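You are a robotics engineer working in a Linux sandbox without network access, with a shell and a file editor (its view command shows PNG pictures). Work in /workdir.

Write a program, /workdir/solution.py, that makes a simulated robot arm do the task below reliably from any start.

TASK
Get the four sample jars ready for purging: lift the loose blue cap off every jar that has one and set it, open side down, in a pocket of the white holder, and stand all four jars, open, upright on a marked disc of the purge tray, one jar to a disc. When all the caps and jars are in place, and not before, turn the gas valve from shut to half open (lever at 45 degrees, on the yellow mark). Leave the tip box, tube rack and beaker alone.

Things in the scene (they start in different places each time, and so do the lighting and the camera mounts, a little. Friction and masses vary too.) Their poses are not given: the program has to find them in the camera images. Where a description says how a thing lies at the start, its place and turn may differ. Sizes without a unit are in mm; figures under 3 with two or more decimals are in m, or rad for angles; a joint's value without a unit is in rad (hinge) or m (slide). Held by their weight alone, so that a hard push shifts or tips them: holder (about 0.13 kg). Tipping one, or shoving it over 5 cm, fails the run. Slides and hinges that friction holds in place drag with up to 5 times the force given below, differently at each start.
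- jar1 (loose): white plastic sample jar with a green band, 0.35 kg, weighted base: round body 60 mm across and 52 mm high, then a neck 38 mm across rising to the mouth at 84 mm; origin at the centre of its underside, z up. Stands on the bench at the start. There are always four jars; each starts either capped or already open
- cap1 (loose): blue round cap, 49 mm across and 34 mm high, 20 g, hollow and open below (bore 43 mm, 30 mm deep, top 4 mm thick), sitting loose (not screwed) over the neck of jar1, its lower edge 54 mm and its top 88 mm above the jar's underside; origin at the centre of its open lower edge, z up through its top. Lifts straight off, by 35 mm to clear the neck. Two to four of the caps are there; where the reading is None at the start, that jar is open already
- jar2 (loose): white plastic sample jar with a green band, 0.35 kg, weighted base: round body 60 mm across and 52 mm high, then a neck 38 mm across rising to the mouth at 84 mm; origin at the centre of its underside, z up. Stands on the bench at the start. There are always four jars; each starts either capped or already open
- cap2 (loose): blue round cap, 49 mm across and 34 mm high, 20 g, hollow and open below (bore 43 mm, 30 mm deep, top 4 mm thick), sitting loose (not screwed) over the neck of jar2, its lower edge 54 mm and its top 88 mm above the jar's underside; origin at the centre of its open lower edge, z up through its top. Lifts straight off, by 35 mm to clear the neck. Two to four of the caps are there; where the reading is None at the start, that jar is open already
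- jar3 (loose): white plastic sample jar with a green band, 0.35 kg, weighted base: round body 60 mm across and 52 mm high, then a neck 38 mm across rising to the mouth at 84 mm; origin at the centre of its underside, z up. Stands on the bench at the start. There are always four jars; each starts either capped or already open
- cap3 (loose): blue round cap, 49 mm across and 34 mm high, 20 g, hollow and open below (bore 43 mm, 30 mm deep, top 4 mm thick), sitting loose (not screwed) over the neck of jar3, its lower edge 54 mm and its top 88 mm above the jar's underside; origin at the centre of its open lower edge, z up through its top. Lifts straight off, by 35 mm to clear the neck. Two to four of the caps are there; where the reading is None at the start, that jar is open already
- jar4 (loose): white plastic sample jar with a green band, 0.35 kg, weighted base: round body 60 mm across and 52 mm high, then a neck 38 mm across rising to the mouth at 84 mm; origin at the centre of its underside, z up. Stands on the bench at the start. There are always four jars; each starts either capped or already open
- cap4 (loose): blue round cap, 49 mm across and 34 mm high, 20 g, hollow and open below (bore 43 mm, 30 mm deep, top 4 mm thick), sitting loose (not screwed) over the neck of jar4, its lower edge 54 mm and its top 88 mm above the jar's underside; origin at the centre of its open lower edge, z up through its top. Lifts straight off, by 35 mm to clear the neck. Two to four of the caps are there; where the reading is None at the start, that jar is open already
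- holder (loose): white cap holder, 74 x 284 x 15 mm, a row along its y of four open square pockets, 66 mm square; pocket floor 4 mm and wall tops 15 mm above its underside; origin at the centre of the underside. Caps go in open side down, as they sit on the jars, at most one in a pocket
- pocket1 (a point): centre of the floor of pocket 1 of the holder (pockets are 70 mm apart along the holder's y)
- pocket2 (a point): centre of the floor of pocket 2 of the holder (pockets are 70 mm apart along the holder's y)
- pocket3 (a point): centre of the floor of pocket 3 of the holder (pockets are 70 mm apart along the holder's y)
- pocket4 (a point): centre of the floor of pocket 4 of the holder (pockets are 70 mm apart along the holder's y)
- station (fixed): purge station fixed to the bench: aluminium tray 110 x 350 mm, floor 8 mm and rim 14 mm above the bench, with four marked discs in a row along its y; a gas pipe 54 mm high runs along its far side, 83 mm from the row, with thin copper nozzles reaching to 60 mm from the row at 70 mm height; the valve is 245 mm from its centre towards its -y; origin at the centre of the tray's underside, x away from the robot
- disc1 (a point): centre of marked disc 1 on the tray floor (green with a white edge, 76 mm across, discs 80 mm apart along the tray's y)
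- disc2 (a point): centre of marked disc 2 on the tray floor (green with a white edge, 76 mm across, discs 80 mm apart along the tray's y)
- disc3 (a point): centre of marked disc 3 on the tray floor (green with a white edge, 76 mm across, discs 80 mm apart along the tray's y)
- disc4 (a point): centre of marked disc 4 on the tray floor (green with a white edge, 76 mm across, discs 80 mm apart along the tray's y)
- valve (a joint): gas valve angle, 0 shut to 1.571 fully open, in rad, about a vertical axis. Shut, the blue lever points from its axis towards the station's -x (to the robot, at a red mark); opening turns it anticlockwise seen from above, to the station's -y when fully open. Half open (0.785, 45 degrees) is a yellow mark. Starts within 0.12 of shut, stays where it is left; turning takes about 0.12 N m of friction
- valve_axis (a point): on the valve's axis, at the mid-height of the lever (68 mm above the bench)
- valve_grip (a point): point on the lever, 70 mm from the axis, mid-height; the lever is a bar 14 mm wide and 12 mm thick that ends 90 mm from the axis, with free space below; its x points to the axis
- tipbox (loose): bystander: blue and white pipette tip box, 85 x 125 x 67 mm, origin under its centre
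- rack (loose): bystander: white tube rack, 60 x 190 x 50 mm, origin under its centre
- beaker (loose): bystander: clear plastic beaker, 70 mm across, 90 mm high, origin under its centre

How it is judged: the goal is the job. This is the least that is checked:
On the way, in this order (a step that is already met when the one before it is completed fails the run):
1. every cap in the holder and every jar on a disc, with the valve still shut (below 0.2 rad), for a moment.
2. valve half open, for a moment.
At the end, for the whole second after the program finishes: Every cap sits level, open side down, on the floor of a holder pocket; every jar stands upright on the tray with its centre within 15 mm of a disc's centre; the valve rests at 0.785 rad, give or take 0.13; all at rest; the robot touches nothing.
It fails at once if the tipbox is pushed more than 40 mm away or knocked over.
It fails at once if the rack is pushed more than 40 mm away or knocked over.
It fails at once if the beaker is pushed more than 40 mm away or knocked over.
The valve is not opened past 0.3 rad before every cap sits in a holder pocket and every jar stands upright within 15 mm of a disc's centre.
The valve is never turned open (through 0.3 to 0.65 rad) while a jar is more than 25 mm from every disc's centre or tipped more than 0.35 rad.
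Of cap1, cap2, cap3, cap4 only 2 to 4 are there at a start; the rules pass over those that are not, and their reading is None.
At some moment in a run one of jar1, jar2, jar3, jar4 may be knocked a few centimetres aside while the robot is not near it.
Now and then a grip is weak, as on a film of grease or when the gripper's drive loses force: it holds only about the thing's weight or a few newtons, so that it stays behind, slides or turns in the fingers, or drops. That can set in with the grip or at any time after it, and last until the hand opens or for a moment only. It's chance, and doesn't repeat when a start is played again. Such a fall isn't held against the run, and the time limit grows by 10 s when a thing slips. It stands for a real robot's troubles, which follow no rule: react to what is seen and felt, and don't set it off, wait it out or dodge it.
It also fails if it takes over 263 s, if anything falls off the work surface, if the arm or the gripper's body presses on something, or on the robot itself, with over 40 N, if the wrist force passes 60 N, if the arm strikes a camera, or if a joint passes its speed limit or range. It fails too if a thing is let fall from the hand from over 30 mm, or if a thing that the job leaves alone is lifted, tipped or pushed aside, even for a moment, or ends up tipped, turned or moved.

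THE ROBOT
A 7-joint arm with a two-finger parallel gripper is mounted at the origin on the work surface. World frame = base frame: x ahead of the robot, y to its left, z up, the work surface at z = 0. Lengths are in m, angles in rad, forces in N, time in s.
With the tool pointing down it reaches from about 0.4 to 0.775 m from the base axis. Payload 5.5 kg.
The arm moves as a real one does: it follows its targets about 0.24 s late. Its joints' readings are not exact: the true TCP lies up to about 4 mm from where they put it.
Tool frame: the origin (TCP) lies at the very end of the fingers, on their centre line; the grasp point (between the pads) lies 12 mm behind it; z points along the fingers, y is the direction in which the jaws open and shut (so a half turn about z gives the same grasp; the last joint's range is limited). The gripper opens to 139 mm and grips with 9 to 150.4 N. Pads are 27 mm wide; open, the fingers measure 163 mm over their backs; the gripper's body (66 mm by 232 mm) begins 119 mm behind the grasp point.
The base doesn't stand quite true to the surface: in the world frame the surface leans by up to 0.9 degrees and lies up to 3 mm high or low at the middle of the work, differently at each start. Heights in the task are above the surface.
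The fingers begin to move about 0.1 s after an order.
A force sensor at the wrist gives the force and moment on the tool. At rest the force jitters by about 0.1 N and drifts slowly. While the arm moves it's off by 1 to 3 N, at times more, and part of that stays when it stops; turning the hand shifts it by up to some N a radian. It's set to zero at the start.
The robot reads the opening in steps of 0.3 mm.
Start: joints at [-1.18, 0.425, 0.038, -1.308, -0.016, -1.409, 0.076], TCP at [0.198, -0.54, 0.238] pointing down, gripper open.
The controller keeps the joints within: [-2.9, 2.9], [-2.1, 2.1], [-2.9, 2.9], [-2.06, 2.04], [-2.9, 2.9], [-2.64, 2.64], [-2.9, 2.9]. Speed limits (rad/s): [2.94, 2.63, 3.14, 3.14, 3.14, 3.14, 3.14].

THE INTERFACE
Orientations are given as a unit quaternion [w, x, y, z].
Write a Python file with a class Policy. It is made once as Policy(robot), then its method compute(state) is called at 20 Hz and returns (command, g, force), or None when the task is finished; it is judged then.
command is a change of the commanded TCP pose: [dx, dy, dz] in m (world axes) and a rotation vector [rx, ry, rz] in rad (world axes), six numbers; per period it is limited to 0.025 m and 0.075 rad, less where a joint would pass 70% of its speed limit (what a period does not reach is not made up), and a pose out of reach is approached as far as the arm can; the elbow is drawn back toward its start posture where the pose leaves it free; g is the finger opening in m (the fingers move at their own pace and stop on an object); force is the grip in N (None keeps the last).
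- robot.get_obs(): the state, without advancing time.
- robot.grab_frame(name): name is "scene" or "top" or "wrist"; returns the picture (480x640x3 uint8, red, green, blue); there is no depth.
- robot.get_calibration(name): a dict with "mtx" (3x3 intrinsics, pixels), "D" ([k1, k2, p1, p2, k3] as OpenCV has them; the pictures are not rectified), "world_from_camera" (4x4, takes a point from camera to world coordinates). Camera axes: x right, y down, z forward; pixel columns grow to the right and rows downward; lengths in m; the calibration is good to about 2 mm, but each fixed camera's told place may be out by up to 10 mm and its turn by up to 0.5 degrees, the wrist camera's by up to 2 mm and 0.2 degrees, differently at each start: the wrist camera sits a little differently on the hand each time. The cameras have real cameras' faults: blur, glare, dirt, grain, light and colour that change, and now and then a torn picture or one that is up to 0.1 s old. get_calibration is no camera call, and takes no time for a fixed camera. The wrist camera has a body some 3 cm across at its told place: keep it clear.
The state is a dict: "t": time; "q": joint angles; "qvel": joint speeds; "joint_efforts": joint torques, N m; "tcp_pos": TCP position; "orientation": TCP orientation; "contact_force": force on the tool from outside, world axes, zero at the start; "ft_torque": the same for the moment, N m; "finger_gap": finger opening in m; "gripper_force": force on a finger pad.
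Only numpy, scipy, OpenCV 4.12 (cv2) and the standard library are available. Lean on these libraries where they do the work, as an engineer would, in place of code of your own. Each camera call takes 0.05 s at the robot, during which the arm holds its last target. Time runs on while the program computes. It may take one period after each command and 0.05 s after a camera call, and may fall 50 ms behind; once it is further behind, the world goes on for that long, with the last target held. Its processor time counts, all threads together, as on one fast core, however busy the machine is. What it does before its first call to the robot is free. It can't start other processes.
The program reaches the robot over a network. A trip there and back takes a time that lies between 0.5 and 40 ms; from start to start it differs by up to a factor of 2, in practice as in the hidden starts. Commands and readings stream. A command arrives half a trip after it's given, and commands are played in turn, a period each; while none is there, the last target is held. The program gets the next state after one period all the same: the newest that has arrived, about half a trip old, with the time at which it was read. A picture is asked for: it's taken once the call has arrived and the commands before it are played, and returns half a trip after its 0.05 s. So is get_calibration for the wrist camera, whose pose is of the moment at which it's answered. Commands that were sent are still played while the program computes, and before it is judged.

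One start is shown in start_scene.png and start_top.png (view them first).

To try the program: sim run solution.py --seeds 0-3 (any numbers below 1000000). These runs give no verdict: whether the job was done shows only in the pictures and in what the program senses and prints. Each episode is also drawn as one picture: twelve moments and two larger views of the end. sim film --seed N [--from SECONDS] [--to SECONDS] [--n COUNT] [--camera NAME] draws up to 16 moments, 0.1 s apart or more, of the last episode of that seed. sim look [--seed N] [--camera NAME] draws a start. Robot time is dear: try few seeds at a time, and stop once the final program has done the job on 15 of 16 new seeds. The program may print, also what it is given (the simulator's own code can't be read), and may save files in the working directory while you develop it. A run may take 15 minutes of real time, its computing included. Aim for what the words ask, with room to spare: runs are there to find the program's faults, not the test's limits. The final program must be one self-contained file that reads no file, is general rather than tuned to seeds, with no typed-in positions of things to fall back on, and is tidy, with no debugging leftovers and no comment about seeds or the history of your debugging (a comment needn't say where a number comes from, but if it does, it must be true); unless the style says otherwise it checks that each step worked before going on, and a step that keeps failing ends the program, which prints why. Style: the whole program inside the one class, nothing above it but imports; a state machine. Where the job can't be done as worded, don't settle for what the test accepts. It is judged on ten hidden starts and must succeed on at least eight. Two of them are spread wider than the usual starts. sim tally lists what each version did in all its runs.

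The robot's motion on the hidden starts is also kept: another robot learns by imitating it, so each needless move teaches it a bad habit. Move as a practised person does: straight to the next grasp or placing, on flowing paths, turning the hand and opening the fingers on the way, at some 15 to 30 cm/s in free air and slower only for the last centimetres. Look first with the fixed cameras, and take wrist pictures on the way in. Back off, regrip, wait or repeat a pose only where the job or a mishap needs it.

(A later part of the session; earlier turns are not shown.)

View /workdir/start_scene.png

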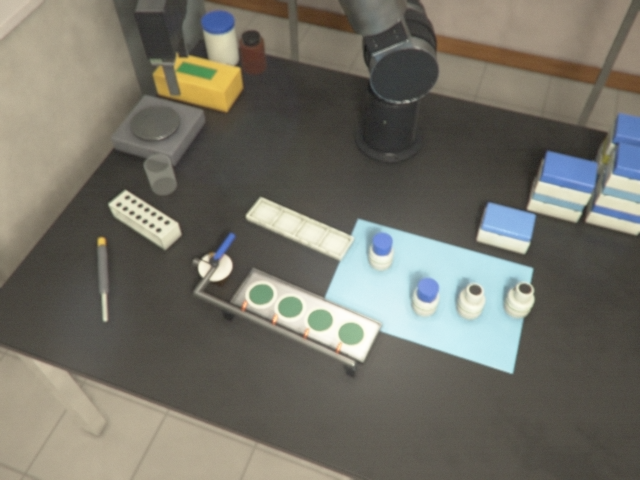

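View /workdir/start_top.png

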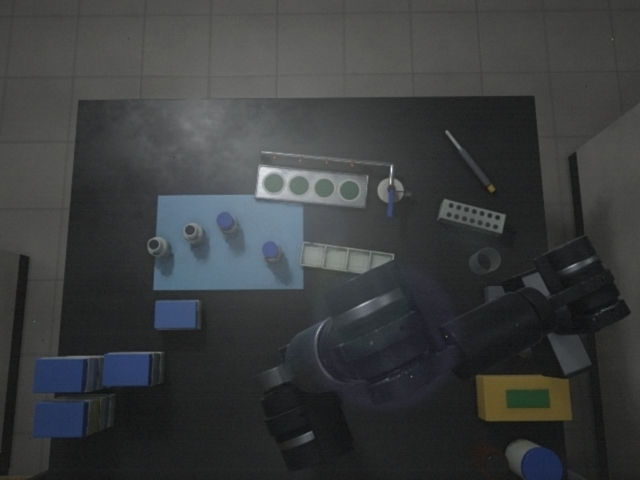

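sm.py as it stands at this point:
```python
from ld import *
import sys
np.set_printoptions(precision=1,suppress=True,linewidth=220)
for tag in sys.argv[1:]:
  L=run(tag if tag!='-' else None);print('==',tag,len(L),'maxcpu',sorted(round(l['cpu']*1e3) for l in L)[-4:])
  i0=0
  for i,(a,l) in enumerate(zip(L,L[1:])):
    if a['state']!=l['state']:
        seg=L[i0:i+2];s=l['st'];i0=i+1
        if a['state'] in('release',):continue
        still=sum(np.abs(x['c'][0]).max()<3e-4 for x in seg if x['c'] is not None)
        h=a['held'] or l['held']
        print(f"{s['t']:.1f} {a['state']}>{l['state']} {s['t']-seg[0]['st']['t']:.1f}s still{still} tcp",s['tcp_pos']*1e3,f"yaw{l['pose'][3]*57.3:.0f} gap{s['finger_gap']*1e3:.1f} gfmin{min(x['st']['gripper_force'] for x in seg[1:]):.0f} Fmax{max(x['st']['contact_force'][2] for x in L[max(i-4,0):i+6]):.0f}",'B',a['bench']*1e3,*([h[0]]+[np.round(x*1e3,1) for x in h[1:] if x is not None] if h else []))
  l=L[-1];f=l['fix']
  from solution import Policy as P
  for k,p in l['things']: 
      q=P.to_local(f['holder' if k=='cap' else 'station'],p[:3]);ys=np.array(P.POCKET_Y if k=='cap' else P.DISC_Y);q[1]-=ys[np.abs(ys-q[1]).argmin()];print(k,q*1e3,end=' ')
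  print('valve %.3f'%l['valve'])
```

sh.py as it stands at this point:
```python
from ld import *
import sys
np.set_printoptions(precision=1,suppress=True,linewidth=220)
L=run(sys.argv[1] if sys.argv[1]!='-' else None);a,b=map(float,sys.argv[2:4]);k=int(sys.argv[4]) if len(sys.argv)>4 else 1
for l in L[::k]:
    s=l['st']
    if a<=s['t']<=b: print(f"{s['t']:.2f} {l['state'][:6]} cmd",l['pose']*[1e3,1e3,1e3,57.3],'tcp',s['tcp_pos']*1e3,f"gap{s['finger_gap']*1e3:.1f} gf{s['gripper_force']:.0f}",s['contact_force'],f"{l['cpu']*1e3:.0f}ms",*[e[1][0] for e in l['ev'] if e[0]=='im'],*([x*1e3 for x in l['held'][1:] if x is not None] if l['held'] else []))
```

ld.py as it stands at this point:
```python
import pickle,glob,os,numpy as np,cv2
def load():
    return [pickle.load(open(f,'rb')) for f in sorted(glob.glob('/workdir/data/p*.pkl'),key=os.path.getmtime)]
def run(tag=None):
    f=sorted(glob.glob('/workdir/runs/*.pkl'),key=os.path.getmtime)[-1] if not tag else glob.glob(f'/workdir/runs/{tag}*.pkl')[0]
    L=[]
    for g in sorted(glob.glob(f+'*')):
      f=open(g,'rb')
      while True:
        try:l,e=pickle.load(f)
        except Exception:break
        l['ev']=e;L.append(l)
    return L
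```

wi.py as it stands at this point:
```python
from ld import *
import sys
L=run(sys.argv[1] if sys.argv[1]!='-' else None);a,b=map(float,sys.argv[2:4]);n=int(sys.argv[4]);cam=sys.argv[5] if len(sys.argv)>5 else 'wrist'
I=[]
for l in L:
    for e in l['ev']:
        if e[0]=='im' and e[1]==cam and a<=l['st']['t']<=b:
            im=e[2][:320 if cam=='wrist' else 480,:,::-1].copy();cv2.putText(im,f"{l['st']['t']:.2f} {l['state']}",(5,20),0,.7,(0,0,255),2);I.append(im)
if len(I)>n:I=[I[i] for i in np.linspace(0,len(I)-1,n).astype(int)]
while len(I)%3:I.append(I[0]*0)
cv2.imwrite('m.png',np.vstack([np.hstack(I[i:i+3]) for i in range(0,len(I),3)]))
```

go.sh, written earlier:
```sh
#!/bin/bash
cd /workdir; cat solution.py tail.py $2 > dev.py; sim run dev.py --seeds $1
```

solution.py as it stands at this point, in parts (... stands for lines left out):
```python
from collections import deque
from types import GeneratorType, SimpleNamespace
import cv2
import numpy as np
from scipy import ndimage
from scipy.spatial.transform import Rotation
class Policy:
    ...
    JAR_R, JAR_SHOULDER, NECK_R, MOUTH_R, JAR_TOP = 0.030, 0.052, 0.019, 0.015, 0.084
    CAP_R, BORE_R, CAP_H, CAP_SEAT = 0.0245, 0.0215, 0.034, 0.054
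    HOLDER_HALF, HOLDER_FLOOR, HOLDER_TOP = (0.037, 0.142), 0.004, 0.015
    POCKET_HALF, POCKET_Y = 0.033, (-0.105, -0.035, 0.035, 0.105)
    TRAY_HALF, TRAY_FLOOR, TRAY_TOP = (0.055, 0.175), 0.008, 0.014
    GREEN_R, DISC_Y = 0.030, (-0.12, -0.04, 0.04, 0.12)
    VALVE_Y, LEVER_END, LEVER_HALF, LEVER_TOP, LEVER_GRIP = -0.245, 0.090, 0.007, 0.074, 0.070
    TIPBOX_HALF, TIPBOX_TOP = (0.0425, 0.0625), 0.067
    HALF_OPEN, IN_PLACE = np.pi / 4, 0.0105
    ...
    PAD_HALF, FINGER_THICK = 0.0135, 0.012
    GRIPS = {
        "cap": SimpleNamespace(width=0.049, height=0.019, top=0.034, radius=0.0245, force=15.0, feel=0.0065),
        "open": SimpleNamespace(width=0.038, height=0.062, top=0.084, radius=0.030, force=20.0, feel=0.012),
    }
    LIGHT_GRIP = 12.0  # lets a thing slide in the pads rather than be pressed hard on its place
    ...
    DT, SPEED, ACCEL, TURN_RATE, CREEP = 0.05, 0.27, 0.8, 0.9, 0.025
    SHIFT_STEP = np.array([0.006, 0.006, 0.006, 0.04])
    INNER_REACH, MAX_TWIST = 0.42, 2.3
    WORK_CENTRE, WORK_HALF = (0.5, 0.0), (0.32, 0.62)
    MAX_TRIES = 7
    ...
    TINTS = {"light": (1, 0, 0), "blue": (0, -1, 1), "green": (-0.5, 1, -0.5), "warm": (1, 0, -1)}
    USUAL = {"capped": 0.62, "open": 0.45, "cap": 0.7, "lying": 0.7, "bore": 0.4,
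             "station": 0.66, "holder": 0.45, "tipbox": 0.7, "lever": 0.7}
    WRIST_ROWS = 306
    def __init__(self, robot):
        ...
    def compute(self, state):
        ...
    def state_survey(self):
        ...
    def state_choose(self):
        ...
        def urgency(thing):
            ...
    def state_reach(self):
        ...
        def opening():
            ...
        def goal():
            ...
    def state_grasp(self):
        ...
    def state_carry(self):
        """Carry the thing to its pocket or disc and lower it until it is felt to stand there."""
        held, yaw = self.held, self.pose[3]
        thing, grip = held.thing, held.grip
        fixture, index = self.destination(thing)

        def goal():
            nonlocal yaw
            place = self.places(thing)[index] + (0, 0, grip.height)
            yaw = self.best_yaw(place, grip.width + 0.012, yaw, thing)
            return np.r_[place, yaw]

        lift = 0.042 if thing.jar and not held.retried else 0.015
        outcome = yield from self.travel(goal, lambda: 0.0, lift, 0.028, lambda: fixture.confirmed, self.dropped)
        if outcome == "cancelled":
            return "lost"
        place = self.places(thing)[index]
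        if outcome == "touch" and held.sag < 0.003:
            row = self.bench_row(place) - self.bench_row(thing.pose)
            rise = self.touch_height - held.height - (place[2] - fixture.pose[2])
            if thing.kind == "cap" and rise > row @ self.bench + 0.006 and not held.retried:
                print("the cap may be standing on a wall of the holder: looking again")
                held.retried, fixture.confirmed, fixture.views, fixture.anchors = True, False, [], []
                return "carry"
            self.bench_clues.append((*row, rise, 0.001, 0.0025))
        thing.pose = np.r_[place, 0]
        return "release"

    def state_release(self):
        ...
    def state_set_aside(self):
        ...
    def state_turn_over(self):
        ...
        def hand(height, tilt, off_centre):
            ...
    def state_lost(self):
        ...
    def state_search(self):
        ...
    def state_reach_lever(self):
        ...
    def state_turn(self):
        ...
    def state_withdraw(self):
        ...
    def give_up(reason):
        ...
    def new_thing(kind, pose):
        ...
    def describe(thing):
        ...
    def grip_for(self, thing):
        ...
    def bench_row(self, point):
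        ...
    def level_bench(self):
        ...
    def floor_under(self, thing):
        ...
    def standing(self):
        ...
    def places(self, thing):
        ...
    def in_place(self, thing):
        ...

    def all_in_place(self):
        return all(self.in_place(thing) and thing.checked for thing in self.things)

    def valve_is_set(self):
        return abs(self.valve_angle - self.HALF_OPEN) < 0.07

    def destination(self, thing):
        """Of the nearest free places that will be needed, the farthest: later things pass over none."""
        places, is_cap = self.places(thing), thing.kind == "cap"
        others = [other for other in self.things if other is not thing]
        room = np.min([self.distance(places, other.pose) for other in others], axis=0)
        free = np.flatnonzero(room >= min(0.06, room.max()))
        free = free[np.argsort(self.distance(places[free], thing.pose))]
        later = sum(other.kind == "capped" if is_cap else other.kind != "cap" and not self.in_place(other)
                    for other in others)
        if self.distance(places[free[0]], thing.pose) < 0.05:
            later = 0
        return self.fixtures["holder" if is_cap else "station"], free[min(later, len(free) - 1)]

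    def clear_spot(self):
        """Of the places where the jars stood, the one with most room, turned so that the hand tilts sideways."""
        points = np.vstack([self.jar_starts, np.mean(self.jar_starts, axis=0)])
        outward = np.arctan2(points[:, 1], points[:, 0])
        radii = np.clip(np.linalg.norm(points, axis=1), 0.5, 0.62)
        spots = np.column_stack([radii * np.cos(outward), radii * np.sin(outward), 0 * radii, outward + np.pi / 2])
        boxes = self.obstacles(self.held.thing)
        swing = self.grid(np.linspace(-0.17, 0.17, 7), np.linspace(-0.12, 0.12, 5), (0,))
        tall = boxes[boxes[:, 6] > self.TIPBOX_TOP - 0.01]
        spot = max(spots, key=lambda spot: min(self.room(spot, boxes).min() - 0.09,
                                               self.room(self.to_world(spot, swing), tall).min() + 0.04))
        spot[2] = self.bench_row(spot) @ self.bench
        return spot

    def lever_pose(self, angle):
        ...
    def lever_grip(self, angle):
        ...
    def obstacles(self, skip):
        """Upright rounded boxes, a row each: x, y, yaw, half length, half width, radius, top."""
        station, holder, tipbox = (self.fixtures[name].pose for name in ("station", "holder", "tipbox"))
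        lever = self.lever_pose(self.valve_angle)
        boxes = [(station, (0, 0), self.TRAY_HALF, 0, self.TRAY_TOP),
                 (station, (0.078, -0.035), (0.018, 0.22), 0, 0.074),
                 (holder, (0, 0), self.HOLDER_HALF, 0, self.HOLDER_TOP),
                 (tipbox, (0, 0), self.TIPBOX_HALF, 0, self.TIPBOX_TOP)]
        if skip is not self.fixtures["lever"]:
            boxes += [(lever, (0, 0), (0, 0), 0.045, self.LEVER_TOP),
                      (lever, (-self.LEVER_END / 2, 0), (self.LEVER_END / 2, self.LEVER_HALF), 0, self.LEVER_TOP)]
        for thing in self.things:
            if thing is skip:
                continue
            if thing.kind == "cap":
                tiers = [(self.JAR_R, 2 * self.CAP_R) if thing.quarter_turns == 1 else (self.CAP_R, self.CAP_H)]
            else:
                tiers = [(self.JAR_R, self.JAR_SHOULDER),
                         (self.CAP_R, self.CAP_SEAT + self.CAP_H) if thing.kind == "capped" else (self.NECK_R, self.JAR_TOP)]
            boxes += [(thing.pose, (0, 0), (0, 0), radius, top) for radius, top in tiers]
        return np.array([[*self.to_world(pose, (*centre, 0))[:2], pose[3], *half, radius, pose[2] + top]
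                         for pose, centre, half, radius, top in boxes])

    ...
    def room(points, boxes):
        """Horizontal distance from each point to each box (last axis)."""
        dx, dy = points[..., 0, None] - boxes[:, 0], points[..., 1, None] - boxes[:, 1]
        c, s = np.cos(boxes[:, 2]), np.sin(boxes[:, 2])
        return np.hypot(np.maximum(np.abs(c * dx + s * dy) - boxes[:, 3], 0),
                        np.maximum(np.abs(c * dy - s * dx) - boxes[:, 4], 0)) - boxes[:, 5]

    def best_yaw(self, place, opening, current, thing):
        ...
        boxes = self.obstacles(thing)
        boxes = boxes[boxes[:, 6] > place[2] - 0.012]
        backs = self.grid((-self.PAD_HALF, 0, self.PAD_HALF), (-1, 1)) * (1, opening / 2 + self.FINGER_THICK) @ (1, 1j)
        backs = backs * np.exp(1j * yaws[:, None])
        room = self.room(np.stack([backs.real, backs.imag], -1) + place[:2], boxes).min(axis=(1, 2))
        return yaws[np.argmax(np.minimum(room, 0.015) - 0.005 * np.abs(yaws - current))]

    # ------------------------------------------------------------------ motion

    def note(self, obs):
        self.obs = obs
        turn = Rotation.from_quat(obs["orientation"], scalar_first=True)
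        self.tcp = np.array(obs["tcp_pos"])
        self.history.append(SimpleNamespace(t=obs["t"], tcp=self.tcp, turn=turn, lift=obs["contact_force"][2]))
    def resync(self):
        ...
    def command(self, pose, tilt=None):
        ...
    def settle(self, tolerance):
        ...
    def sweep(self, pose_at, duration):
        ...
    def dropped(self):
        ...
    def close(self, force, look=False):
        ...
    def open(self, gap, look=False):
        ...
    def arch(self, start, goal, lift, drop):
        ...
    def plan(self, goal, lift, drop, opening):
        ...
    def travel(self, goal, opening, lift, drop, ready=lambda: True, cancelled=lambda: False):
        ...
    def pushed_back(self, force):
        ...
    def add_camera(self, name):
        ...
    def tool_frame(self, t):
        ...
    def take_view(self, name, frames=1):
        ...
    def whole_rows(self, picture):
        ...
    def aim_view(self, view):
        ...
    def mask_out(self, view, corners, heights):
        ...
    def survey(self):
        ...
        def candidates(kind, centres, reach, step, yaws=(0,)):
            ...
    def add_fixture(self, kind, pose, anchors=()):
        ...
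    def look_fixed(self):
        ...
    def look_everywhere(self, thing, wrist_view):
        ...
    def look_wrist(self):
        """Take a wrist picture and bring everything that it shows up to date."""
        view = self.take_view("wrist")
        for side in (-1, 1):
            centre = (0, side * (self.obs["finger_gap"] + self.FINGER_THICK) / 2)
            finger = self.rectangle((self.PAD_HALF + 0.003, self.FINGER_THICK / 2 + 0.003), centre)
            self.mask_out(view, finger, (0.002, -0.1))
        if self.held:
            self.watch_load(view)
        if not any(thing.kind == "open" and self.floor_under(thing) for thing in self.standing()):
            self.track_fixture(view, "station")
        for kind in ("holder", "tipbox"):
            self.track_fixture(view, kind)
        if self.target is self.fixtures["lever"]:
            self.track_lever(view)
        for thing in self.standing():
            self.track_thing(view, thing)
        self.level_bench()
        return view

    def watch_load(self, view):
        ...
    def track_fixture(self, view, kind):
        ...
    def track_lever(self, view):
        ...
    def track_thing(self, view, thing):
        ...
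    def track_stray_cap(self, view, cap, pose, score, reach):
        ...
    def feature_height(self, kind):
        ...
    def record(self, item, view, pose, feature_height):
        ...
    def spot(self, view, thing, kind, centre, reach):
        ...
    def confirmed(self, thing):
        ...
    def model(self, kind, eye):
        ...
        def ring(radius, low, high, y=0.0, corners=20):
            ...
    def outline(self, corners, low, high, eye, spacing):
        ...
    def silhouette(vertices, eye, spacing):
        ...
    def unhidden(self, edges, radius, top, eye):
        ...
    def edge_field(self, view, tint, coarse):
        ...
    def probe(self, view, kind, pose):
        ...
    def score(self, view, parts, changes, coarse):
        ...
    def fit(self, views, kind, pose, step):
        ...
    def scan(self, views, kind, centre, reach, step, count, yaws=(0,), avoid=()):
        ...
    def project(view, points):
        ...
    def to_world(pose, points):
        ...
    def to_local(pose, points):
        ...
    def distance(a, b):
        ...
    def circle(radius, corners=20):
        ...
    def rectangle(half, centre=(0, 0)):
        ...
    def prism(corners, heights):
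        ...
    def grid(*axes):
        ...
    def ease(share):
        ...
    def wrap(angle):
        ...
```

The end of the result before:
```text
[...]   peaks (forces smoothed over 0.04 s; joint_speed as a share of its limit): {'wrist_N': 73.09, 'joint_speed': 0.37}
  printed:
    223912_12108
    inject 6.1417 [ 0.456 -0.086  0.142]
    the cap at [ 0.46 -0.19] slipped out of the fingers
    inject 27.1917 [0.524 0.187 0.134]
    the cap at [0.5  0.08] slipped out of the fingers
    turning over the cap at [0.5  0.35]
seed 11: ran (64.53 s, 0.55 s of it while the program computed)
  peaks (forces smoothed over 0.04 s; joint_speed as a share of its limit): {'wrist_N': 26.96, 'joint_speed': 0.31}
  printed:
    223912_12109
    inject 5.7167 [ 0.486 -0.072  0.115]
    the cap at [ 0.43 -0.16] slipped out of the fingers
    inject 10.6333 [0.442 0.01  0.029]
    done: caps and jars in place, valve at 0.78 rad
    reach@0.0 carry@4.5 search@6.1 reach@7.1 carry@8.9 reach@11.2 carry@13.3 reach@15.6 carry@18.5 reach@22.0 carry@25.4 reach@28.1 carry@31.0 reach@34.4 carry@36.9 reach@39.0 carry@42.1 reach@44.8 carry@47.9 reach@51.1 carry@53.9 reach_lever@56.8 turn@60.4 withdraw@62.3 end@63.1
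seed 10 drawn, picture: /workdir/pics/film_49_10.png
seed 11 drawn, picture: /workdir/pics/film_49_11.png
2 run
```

```bash
cd /workdir; python3 sm.py 223912_12108 | grep -v '^[0-9.]* grasp'| cut -c1-130; python3 sh.py 223912_12108 64 68 2 | cut -c1-110; python3 -c "
from ld import *
p=None
for l in run('223912_12108'):
    if l['qt']!=p:p=l['qt'];print(l['st']['t'],p)"; sim film --seed 10 --from 60 --to 67.4 --n 12
```

```text
== 223912_12108 1202 maxcpu [64, 87, 87, 1109]
4.5 reach>grasp 4.5s still7 tcp [448.6  67.1  80.2] yaw22 gap76.9 gfmin0 Fmax-0 B [3.3 0.9 0.9]
6.5 carry>search 1.7s still0 tcp [ 460.2 -190.4  125.6] yaw22 gap32.8 gfmin0 Fmax1 B [3.2 0.8 0.9] cap 0.0
7.4 search>reach 0.9s still4 tcp [ 460.3 -192.5  137.9] yaw22 gap76.9 gfmin0 Fmax1 B [3.2 0.8 0.9]
8.8 reach>grasp 1.3s still7 tcp [ 465.7 -246.    35.7] yaw22 gap76.9 gfmin0 Fmax0 B [3.3 0.8 0.9]
13.1 set_aside>reach 4.0s still4 tcp [512.9 235.5  29.7] yaw115 gap60.0 gfmin0 Fmax22 B [4.4 0.2 2.6]
15.5 reach>grasp 2.4s still11 tcp [449.2  64.1  68.5] yaw135 gap65.9 gfmin0 Fmax0 B [4.1 0.3 1.1]
18.1 carry>release 2.2s still1 tcp [ 590.2 -115.7   72.6] yaw117 gap37.6 gfmin12 Fmax25 B [4.1 0.2 1.1] open 0.7
20.5 reach>grasp 2.2s still7 tcp [470.1 162.1  70.7] yaw117 gap65.9 gfmin0 Fmax-0 B [ 3.9 -3.3  5. ]
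23.0 carry>release 2.3s still1 tcp [596.8 -36.1  72.9] yaw117 gap37.6 gfmin12 Fmax25 B [ 3.9 -3.2  5.1] open 0.0
25.7 reach>grasp 2.5s still7 tcp [549.4 325.6  82.6] yaw146 gap76.9 gfmin0 Fmax0 B [ 4.  -3.6  7.5]
27.6 carry>search 1.6s still0 tcp [504.9  83.  118.7] yaw110 gap32.8 gfmin0 Fmax1 B [ 3.9 -3.7  7.5] cap 0.0
28.5 search>reach 0.9s still4 tcp [504.2  81.1 137.5] yaw110 gap76.9 gfmin0 Fmax1 B [ 3.9 -3.7  7.4]
30.2 reach>grasp 1.7s still7 tcp [504.7 133.8  27.3] yaw145 gap76.9 gfmin0 Fmax-0 B [ 3.9 -3.7  7.4]
33.2 carry>release 2.7s still1 tcp [ 457.5 -166.5   26.1] yaw93 gap48.6 gfmin12 Fmax23 B [ 3.9 -3.7  7.4] cap 0.0
36.4 reach>grasp 3.0s still7 tcp [547.7 327.2  71.7] yaw59 gap65.9 gfmin0 Fmax0 B [ 4.  -3.9  7.3]
39.4 carry>release 2.7s still1 tcp [603.1  43.8  73.7] yaw59 gap37.6 gfmin12 Fmax26 B [ 4.  -3.9  7.2] open 0.0
41.8 reach>grasp 2.2s still7 tcp [623.2 348.8  71.6] yaw59 gap65.9 gfmin0 Fmax0 B [ 4.  -3.8  8. ]
44.2 carry>release 2.1s still1 tcp [609.9 123.6  75.4] yaw59 gap37.6 gfmin12 Fmax27 B [ 4.  -3.8  8. ] open 0.0
46.4 reach>grasp 1.9s still7 tcp [509.5 235.3  27.4] yaw59 gap76.9 gfmin0 Fmax0 B [ 4.  -4.   7.9]
49.6 set_aside>turn_over 2.9s still4 tcp [499.6 345.2  25.1] yaw125 gap60.4 gfmin0 Fmax25 B [ 4.  -4.   7.9]
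62.8 turn_over>search 13.2s still32 tcp [500.1 344.5 134. ] yaw125 gap63.1 gfmin0 Fmax1 B [ 4.  -4.   7.9]
62.9 search>reach 0.0s still0 tcp [499.5 345.1 134. ] yaw125 gap63.1 gfmin0 Fmax1 B [ 4.  -4.   7.9]
64.1 reach>grasp 1.2s still9 tcp [501.7 342.8  29.2] yaw125 gap76.9 gfmin0 Fmax0 B [ 4.  -4.   7.9]
open [-2.2 -2.2  7.7] open [-0.8 -4.5  8.3] open [-1.5 -1.7  8.9] open [-2.  -0.6  7.1] cap [ 62.6 507.1   4.7] cap [-0.   0.   4.
64.02 reach cmd [501.8 341.8  25.6 124.6] tcp [501.5 342.6  29.7] gap76.9 gf0 [ 4.1 -0.9 -0.1] 0ms
64.12 grasp cmd [501.8 341.8  25.6 124.6] tcp [501.8 342.9  28.9] gap76.9 gf0 [ 4.1 -0.5  0.3] 0ms
64.22 grasp cmd [501.8 341.8  25.6 124.6] tcp [501.8 342.9  28.2] gap70.7 gf0 [ 4.2 -0.5  0.1] 0ms
64.32 grasp cmd [501.8 341.8  25.6 124.6] tcp [501.7 342.8  27.5] gap49.0 gf15 [ 3.2 -0.5  5.9] 0ms
64.42 carry cmd [501.8 341.8  31.6 124.6] tcp [501.7 342.8  27.5] gap49.0 gf15 [ 2.9 -0.1 11.2] 0ms 0.0
64.52 carry cmd [501.7 341.2  45.1 124.6] tcp [501.7 342.8  27.5] gap49.0 gf15 [ 3.1 -0.1 10.2] 0ms 0.0
64.62 carry cmd [501.  330.9  59.  124.5] tcp [500.4 341.9  29.2] gap49.0 gf15 [ 3.7 -0.5 -1.5] 0ms 0.0
64.72 carry cmd [499.3 308.1  69.8 124.3] tcp [499.5 340.9  36.9] gap49.0 gf15 [ 3.9  0.  -1.3] 0ms 0.0
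64.82 carry cmd [496.9 275.3  77.2 123.7] tcp [499.9 336.1  49.2] gap49.0 gf15 [ 4.6  1.8 -0.3] 0ms 0.0
64.97 carry cmd [494.4 241.9  81.4 122.7] tcp [500.  310.2  66.8] gap49.0 gf15 [ 3.9 -0.7  0.4] 1ms 0.0
65.07 carry cmd [492.5 215.1  84.3 121.6] tcp [499.  287.2  74.8] gap49.0 gf15 [ 4.8 -0.1  0.5] 0ms 0.0
65.17 carry cmd [490.  181.6  87.9 120. ] tcp [496.7 261.7  79.7] gap49.0 gf15 [ 3.7 -0.6 -0.2] 0ms 0.0
65.32 carry cmd [487.5 148.2  91.5 118.3] tcp [493.9 221.6  85.4] gap49.0 gf15 [ 3.9 -1.3 -1.1] 0ms 0.0
65.42 carry cmd [485.6 121.4  94.4 116.8] tcp [492.3 196.2  88.5] gap49.0 gf15 [ 4.7  0.  -0.6] 0ms 0.0
65.52 carry cmd [483.1  87.9  98.  114.8] tcp [490.1 169.8  91.1] gap49.0 gf15 [ 4.1 -0.5 -0.8] 1ms 0.0
65.67 carry cmd [480.7  54.5 101.6 112.7] tcp [487.  128.8  95.6] gap49.0 gf15 [ 3.7 -2.3 -0.5] 0ms 0.0
65.77 carry cmd [478.7  27.7 104.5 111.1] tcp [485.1 102.9  98.5] gap49.0 gf15 [ 4.5 -0.3 -0.2] 0ms 0.0
65.87 carry cmd [476.2  -5.8 108.1 109.1] tcp [483.5  76.5 101.2] gap49.0 gf15 [ 3.7 -0.8 -0. ] 0ms 0.0
66.02 carry cmd [473.8 -39.2 111.7 107.2] tcp [481.   35.6 105.6] gap49.0 gf15 [ 3.6 -2.2 -0.1] 1ms 0.0
66.12 carry cmd [471.8 -66.  114.6 105.9] tcp [479.    9.6 108.4] gap49.0 gf15 [ 4.2 -0.8  0.3] 0ms 0.0
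66.22 carry cmd [469.4 -99.5 118.2 104.4] tcp [476.  -16.9 110.8] gap49.0 gf15 [ 3.9 -0.5 -0.5] 0ms 0.0
66.37 carry cmd [ 466.9 -133.   121.8  103.1] tcp [472.9 -57.8 115.4] gap49.0 gf15 [ 4.8 -1.6 -1.7] 0ms 0.0
66.47 carry cmd [ 464.9 -159.7  124.5  102.4] tcp [471.2 -83.7 118.9] gap49.0 gf15 [ 4.2 -0.8  0.6] 0ms 0.0
66.57 carry cmd [ 462.5 -193.4  125.5  101.8] tcp [ 469.4 -110.2  122.1] gap49.0 gf15 [ 5.4 -1.6 -0.5] 0ms 0.0
66.72 carry cmd [ 460.5 -220.   121.5  101.7] tcp [ 466.3 -153.4  125.9] gap49.0 gf15 [ 5. -2.  1.] 0ms 0.0
66.83 carry cmd [ 459.6 -232.7  114.2  101.7] tcp [ 464.  -178.1  126.6] gap49.0 gf15 [ 3.9 -0.8 -0.3] 0ms 0.0
66.92 carry cmd [ 459.3 -237.1   94.4  101.7] tcp [ 461.7 -201.   125.1] gap49.0 gf15 [ 4.5 -2.1  0.5] 0ms 0.0
67.08 carry cmd [ 459.3 -237.1   67.1  101.7] tcp [ 458.8 -224.3  115.2] gap49.0 gf15 [ 3.5 -2.8  0.7] 0ms 0.0
67.17 carry cmd [ 459.3 -237.1   51.9  101.7] tcp [ 459.7 -231.6  102.3] gap49.0 gf15 [ 4.5 -2.5  1. ] 0ms 0.0
67.28 carry cmd [ 459.3 -237.1   39.9  101.7] tcp [ 459.4 -234.2   84.8] gap49.0 gf12 [ 4.1 -2.  -0.4] 0ms 0.0
0.0 [0, 0, 0, 0]
4.8417 [0, 0, 0, 0, 0]
6.9417 [0, 0, 0, 0, 2]
25.9833 [0, 0, 0, 0, 2, 0]
62.8583 [0, 0, 0, 0, 0, 0]
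picture: /workdir/pics/part_0_10.png
```

View /workdir/pics/film_49_10.png

```bash
cd /workdir; python3 wi.py 223912_12108 66.3 68 3; python3 -c "
from ld import *
from solution import Policy as P
L=run('223912_12108');l=L[-1];print(l['fix'],l['valve'])
for l in L[-6:]:print(l['st']['contact_force'],l['st']['tcp_pos'])"
```

View /workdir/m.png

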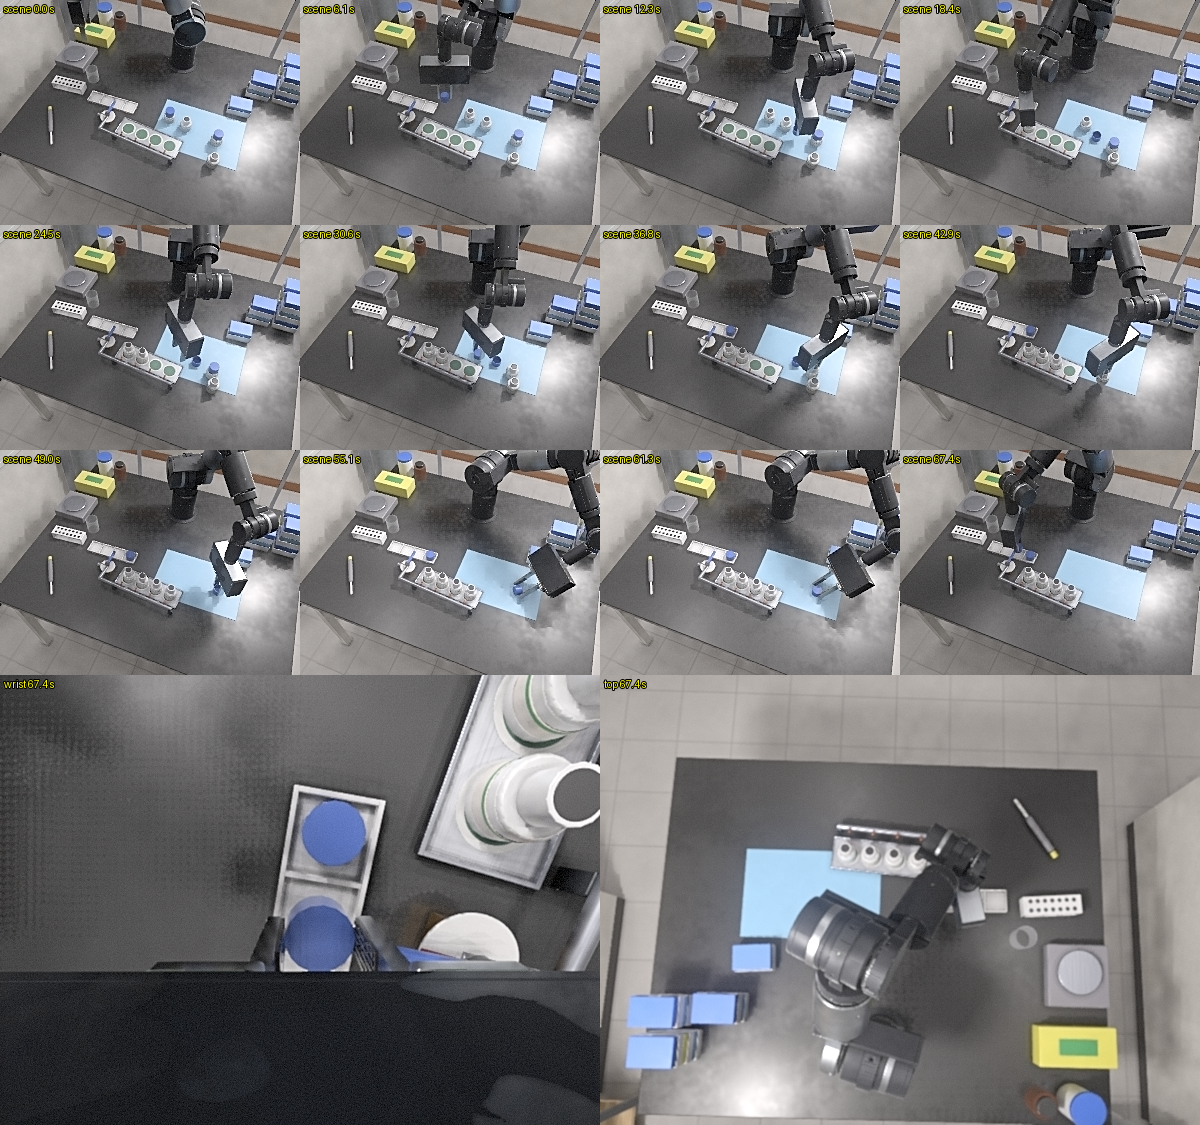

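```text
{'station': array([ 0.59925   ,  0.0037    ,  0.00358801, -0.082     ]), 'holder': array([ 0.46046565, -0.2721    ,  0.00198642,  0.03473129]), 'tipbox': array([0.2513715 , 0.4175486 , 0.00823314, 0.07      ]), 'lever': array([ 0.57922976, -0.23550842,  0.00179437, -0.09      ])} 0.0
[ 3.52739283 -2.8082667   0.74706275] [ 0.45879532 -0.22430767  0.11515724]
[ 4.01657577 -3.06210949  1.70836253] [ 0.45924372 -0.22883784  0.10960622]
[ 4.45170336 -2.52622297  1.02345601] [ 0.45972958 -0.23161852  0.10229734]
[ 4.01567189 -2.4917036   0.59673564] [ 0.45970958 -0.2331994   0.09373542]
[ 4.10044491 -2.0461287  -0.42152576] [ 0.45938432 -0.23419364  0.08477766]
[ 3.64095238 -0.83871476  6.30780373] [ 0.45899581 -0.23487331  0.07610125]
```

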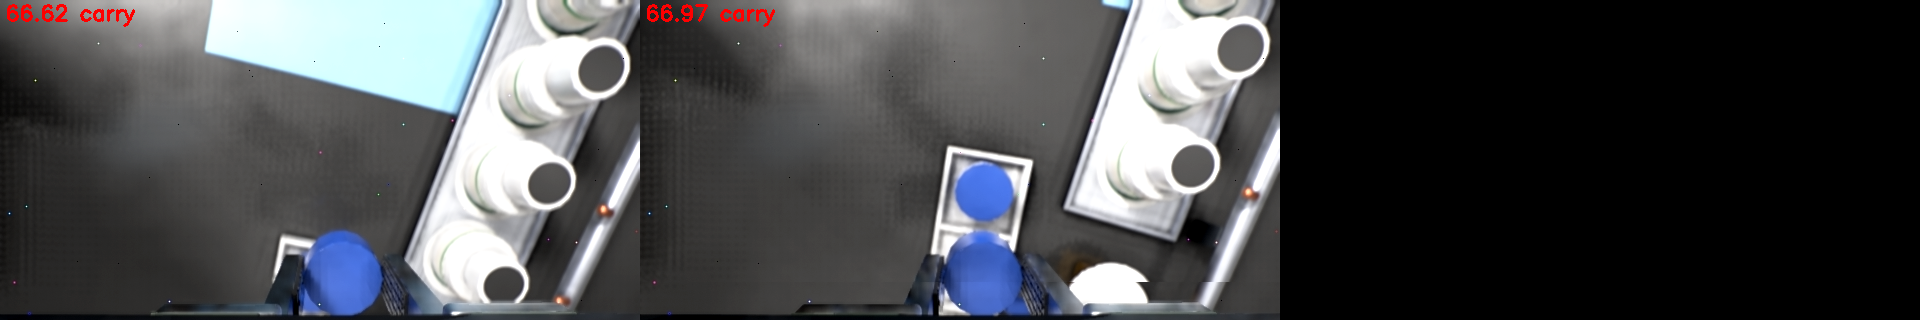

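```bash
cd /workdir; python3 - <<'E'
s=open('solution.py').read()
def rep(a,b):
    global s
    assert s.count(a)==1,a
    s=s.replace(a,b)
def between(a,b,c):
    global s
    i=s.index(a);j=s.index(b,i);s=s[:i]+c+s[j:]
between("    def destination","    def clear_spot",'''    def room_round(self, thing, points):
        """The free space that the thing would have round it at each point."""
        boxes = self.obstacles(thing)
        boxes = boxes[boxes[:, 6] > np.max(points[:, 2]) + 0.02]
        return self.room(points, boxes).min(axis=1) - self.grip_for(thing).radius

    def destination(self, thing):
        """The index of the pocket or disc for the thing, and an offset that keeps it off a close neighbour.

        Of the nearest free places that will be needed, the farthest is filled first, so that later
        things pass over none; a cramped one, if needed at all, is filled while its neighbours are empty.
        """
        places = self.places(thing)
        room, distance = self.room_round(thing, places), self.distance(places, thing.pose)
        waiting = [other for other in self.things if other is not thing and not self.in_place(other)]
        later = sum(other.kind != ("open" if thing.kind == "cap" else "cap") for other in waiting)
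        roomy = [i for i in np.argsort(distance) if room[i] > 0.012]
        cramped = [i for i in np.argsort(-room) if -0.004 < room[i] <= 0.012]
        if roomy and distance[roomy[0]] < 0.05:
            index = roomy[0]
        elif cramped and len(roomy) <= (later if thing.kind == "cap" else 0):
            index = cramped[0]
        else:
            index = roomy[min(later, len(roomy) - 1)] if roomy else np.argmax(room)
        offsets = self.grid((0, -0.004, 0.004), (0, -0.004, 0.004), (0,))
        return index, offsets[np.argmax(np.minimum(self.room_round(thing, places[index] + offsets), 0.008))]

''')
rep("        fixture, index = self.destination(thing)\n","""        fixture = self.fixtures["holder" if thing.kind == "cap" else "station"]
        index, offset = self.destination(thing)
""")
rep("place = self.places(thing)[index] + (0, 0, grip.height)","place = self.places(thing)[index] + offset + (0, 0, grip.height)")
rep("place = self.places(thing)[index]\n","place = self.places(thing)[index] + offset\n")
rep("""self.TIPBOX_TOP)]
        if skip is not self.fixtures["lever"]:
            boxes += [(lever, (0, 0), (0, 0), 0.045, self.LEVER_TOP),
                      (lever,""","""self.TIPBOX_TOP),
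                 (lever, (0, 0), (0, 0), 0.045, self.LEVER_TOP),
                 (lever,""")
between('        """Horizontal distance from each point','    # ------------------------------------------------------------------ motion','''        """Horizontal distance from each point to each box (last axis), negative inside."""
        dx, dy = points[..., 0, None] - boxes[:, 0], points[..., 1, None] - boxes[:, 1]
        c, s = np.cos(boxes[:, 2]), np.sin(boxes[:, 2])
        u, v = np.abs(c * dx + s * dy) - boxes[:, 3], np.abs(c * dy - s * dx) - boxes[:, 4]
        return np.hypot(np.maximum(u, 0), np.maximum(v, 0)) + np.minimum(np.maximum(u, v), 0) - boxes[:, 5]

    def best_yaw(self, place, opening, current, thing):
        """The turn of the hand nearest to the current one that leaves the fingers room."""
        yaws = current + np.arange(-40, 41) * 0.1
        yaws = yaws[np.abs(yaws - np.arctan2(place[1], place[0])) < self.MAX_TWIST]
        boxes = self.obstacles(thing)
        boxes = boxes[boxes[:, 6] > place[2] - 0.006]
        faces = np.outer((-1, 1), (self.grip_for(thing).width / 2, opening / 2 + self.FINGER_THICK)).ravel()
        fingers = self.grid(np.linspace(-self.PAD_HALF, self.PAD_HALF, 5), faces) @ (1, 1j) * np.exp(1j * yaws[:, None])
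        room = self.room(np.stack([fingers.real, fingers.imag], axis=-1) + place[:2], boxes).min(axis=(1, 2))
        return yaws[np.argmax(np.minimum(room, 0.015) - 0.004 * np.abs(yaws - current))]

''')
rep("""        if self.target is self.fixtures["lever"]:
""","""        if self.target is self.fixtures["lever"] or len(self.fixtures["lever"].sightings) < 3:
""")
open('solution.py','w').write(s)
E
rm runs/2230* runs/2231* runs/2232*; ./go.sh 10-11 inj.py
```

```text
seed 10: ran (74.3 s, 3.16 s of it while the program computed)
  peaks (forces smoothed over 0.04 s; joint_speed as a share of its limit): {'wrist_N': 27.92, 'joint_speed': 0.31}
  printed:
    224081_32503
    inject 6.2083 [ 0.456 -0.075  0.153]
    the cap at [ 0.46 -0.18] slipped out of the fingers
    inject 28.825 [0.523 0.19  0.134]
    the cap at [0.5  0.09] slipped out of the fingers
    the jar at [0.54 0.33] slipped out of the fingers
    turning over the cap at [0.5  0.35]
    done: caps and jars in place, valve at 0.76 rad
    reach@0.0 carry@4.9 search@6.6 reach@10.1 carry@11.9 reach@14.3 carry@17.3 reach@19.8 carry@22.4 reach@24.8 carry@27.6 search@29.2 reach@32.4 carry@34.4 search@34.9 reach@35.2 carry@36.4 reach@39.2 carry@41.8 reach@44.1 set_aside@46.4 turn_over@48.5 search@61.8 reach@61.8 carry@63.3 reach_lever@66.7 turn@70.0 withdraw@72.1 end@72.9
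seed 11: ran (88.84 s, 1.88 s of it while the program computed)
  peaks (forces smoothed over 0.04 s; joint_speed as a share of its limit): {'wrist_N': 26.94, 'joint_speed': 0.34}
  printed:
    224081_32504
    inject 5.8583 [ 0.486 -0.072  0.115]
    the cap at [ 0.43 -0.16] slipped out of the fingers
    inject 18.0917 [0.586 0.146 0.13 ]
    the cap at [0.53 0.05] slipped out of the fingers
    turning over the cap at [0.48 0.3 ]
    done: caps and jars in place, valve at 0.78 rad
    reach@0.0 carry@4.6 search@6.3 reach@9.7 carry@11.8 reach@14.0 carry@16.9 search@18.5 reach@19.4 carry@21.0 reach@23.9 carry@26.4 reach@28.0 carry@30.9 reach@33.5 carry@36.4 reach@39.7 carry@42.8 reach@45.5 carry@48.4 reach@51.4 carry@54.2 reach@57.0 set_aside@60.1 turn_over@63.6 search@76.9 reach@77.0 carry@78.5 reach_lever@81.1 turn@84.6 withdraw@86.7 end@87.4
seed 10 drawn, picture: /workdir/pics/film_51_10.png
seed 11 drawn, picture: /workdir/pics/film_51_11.png
2 run
```

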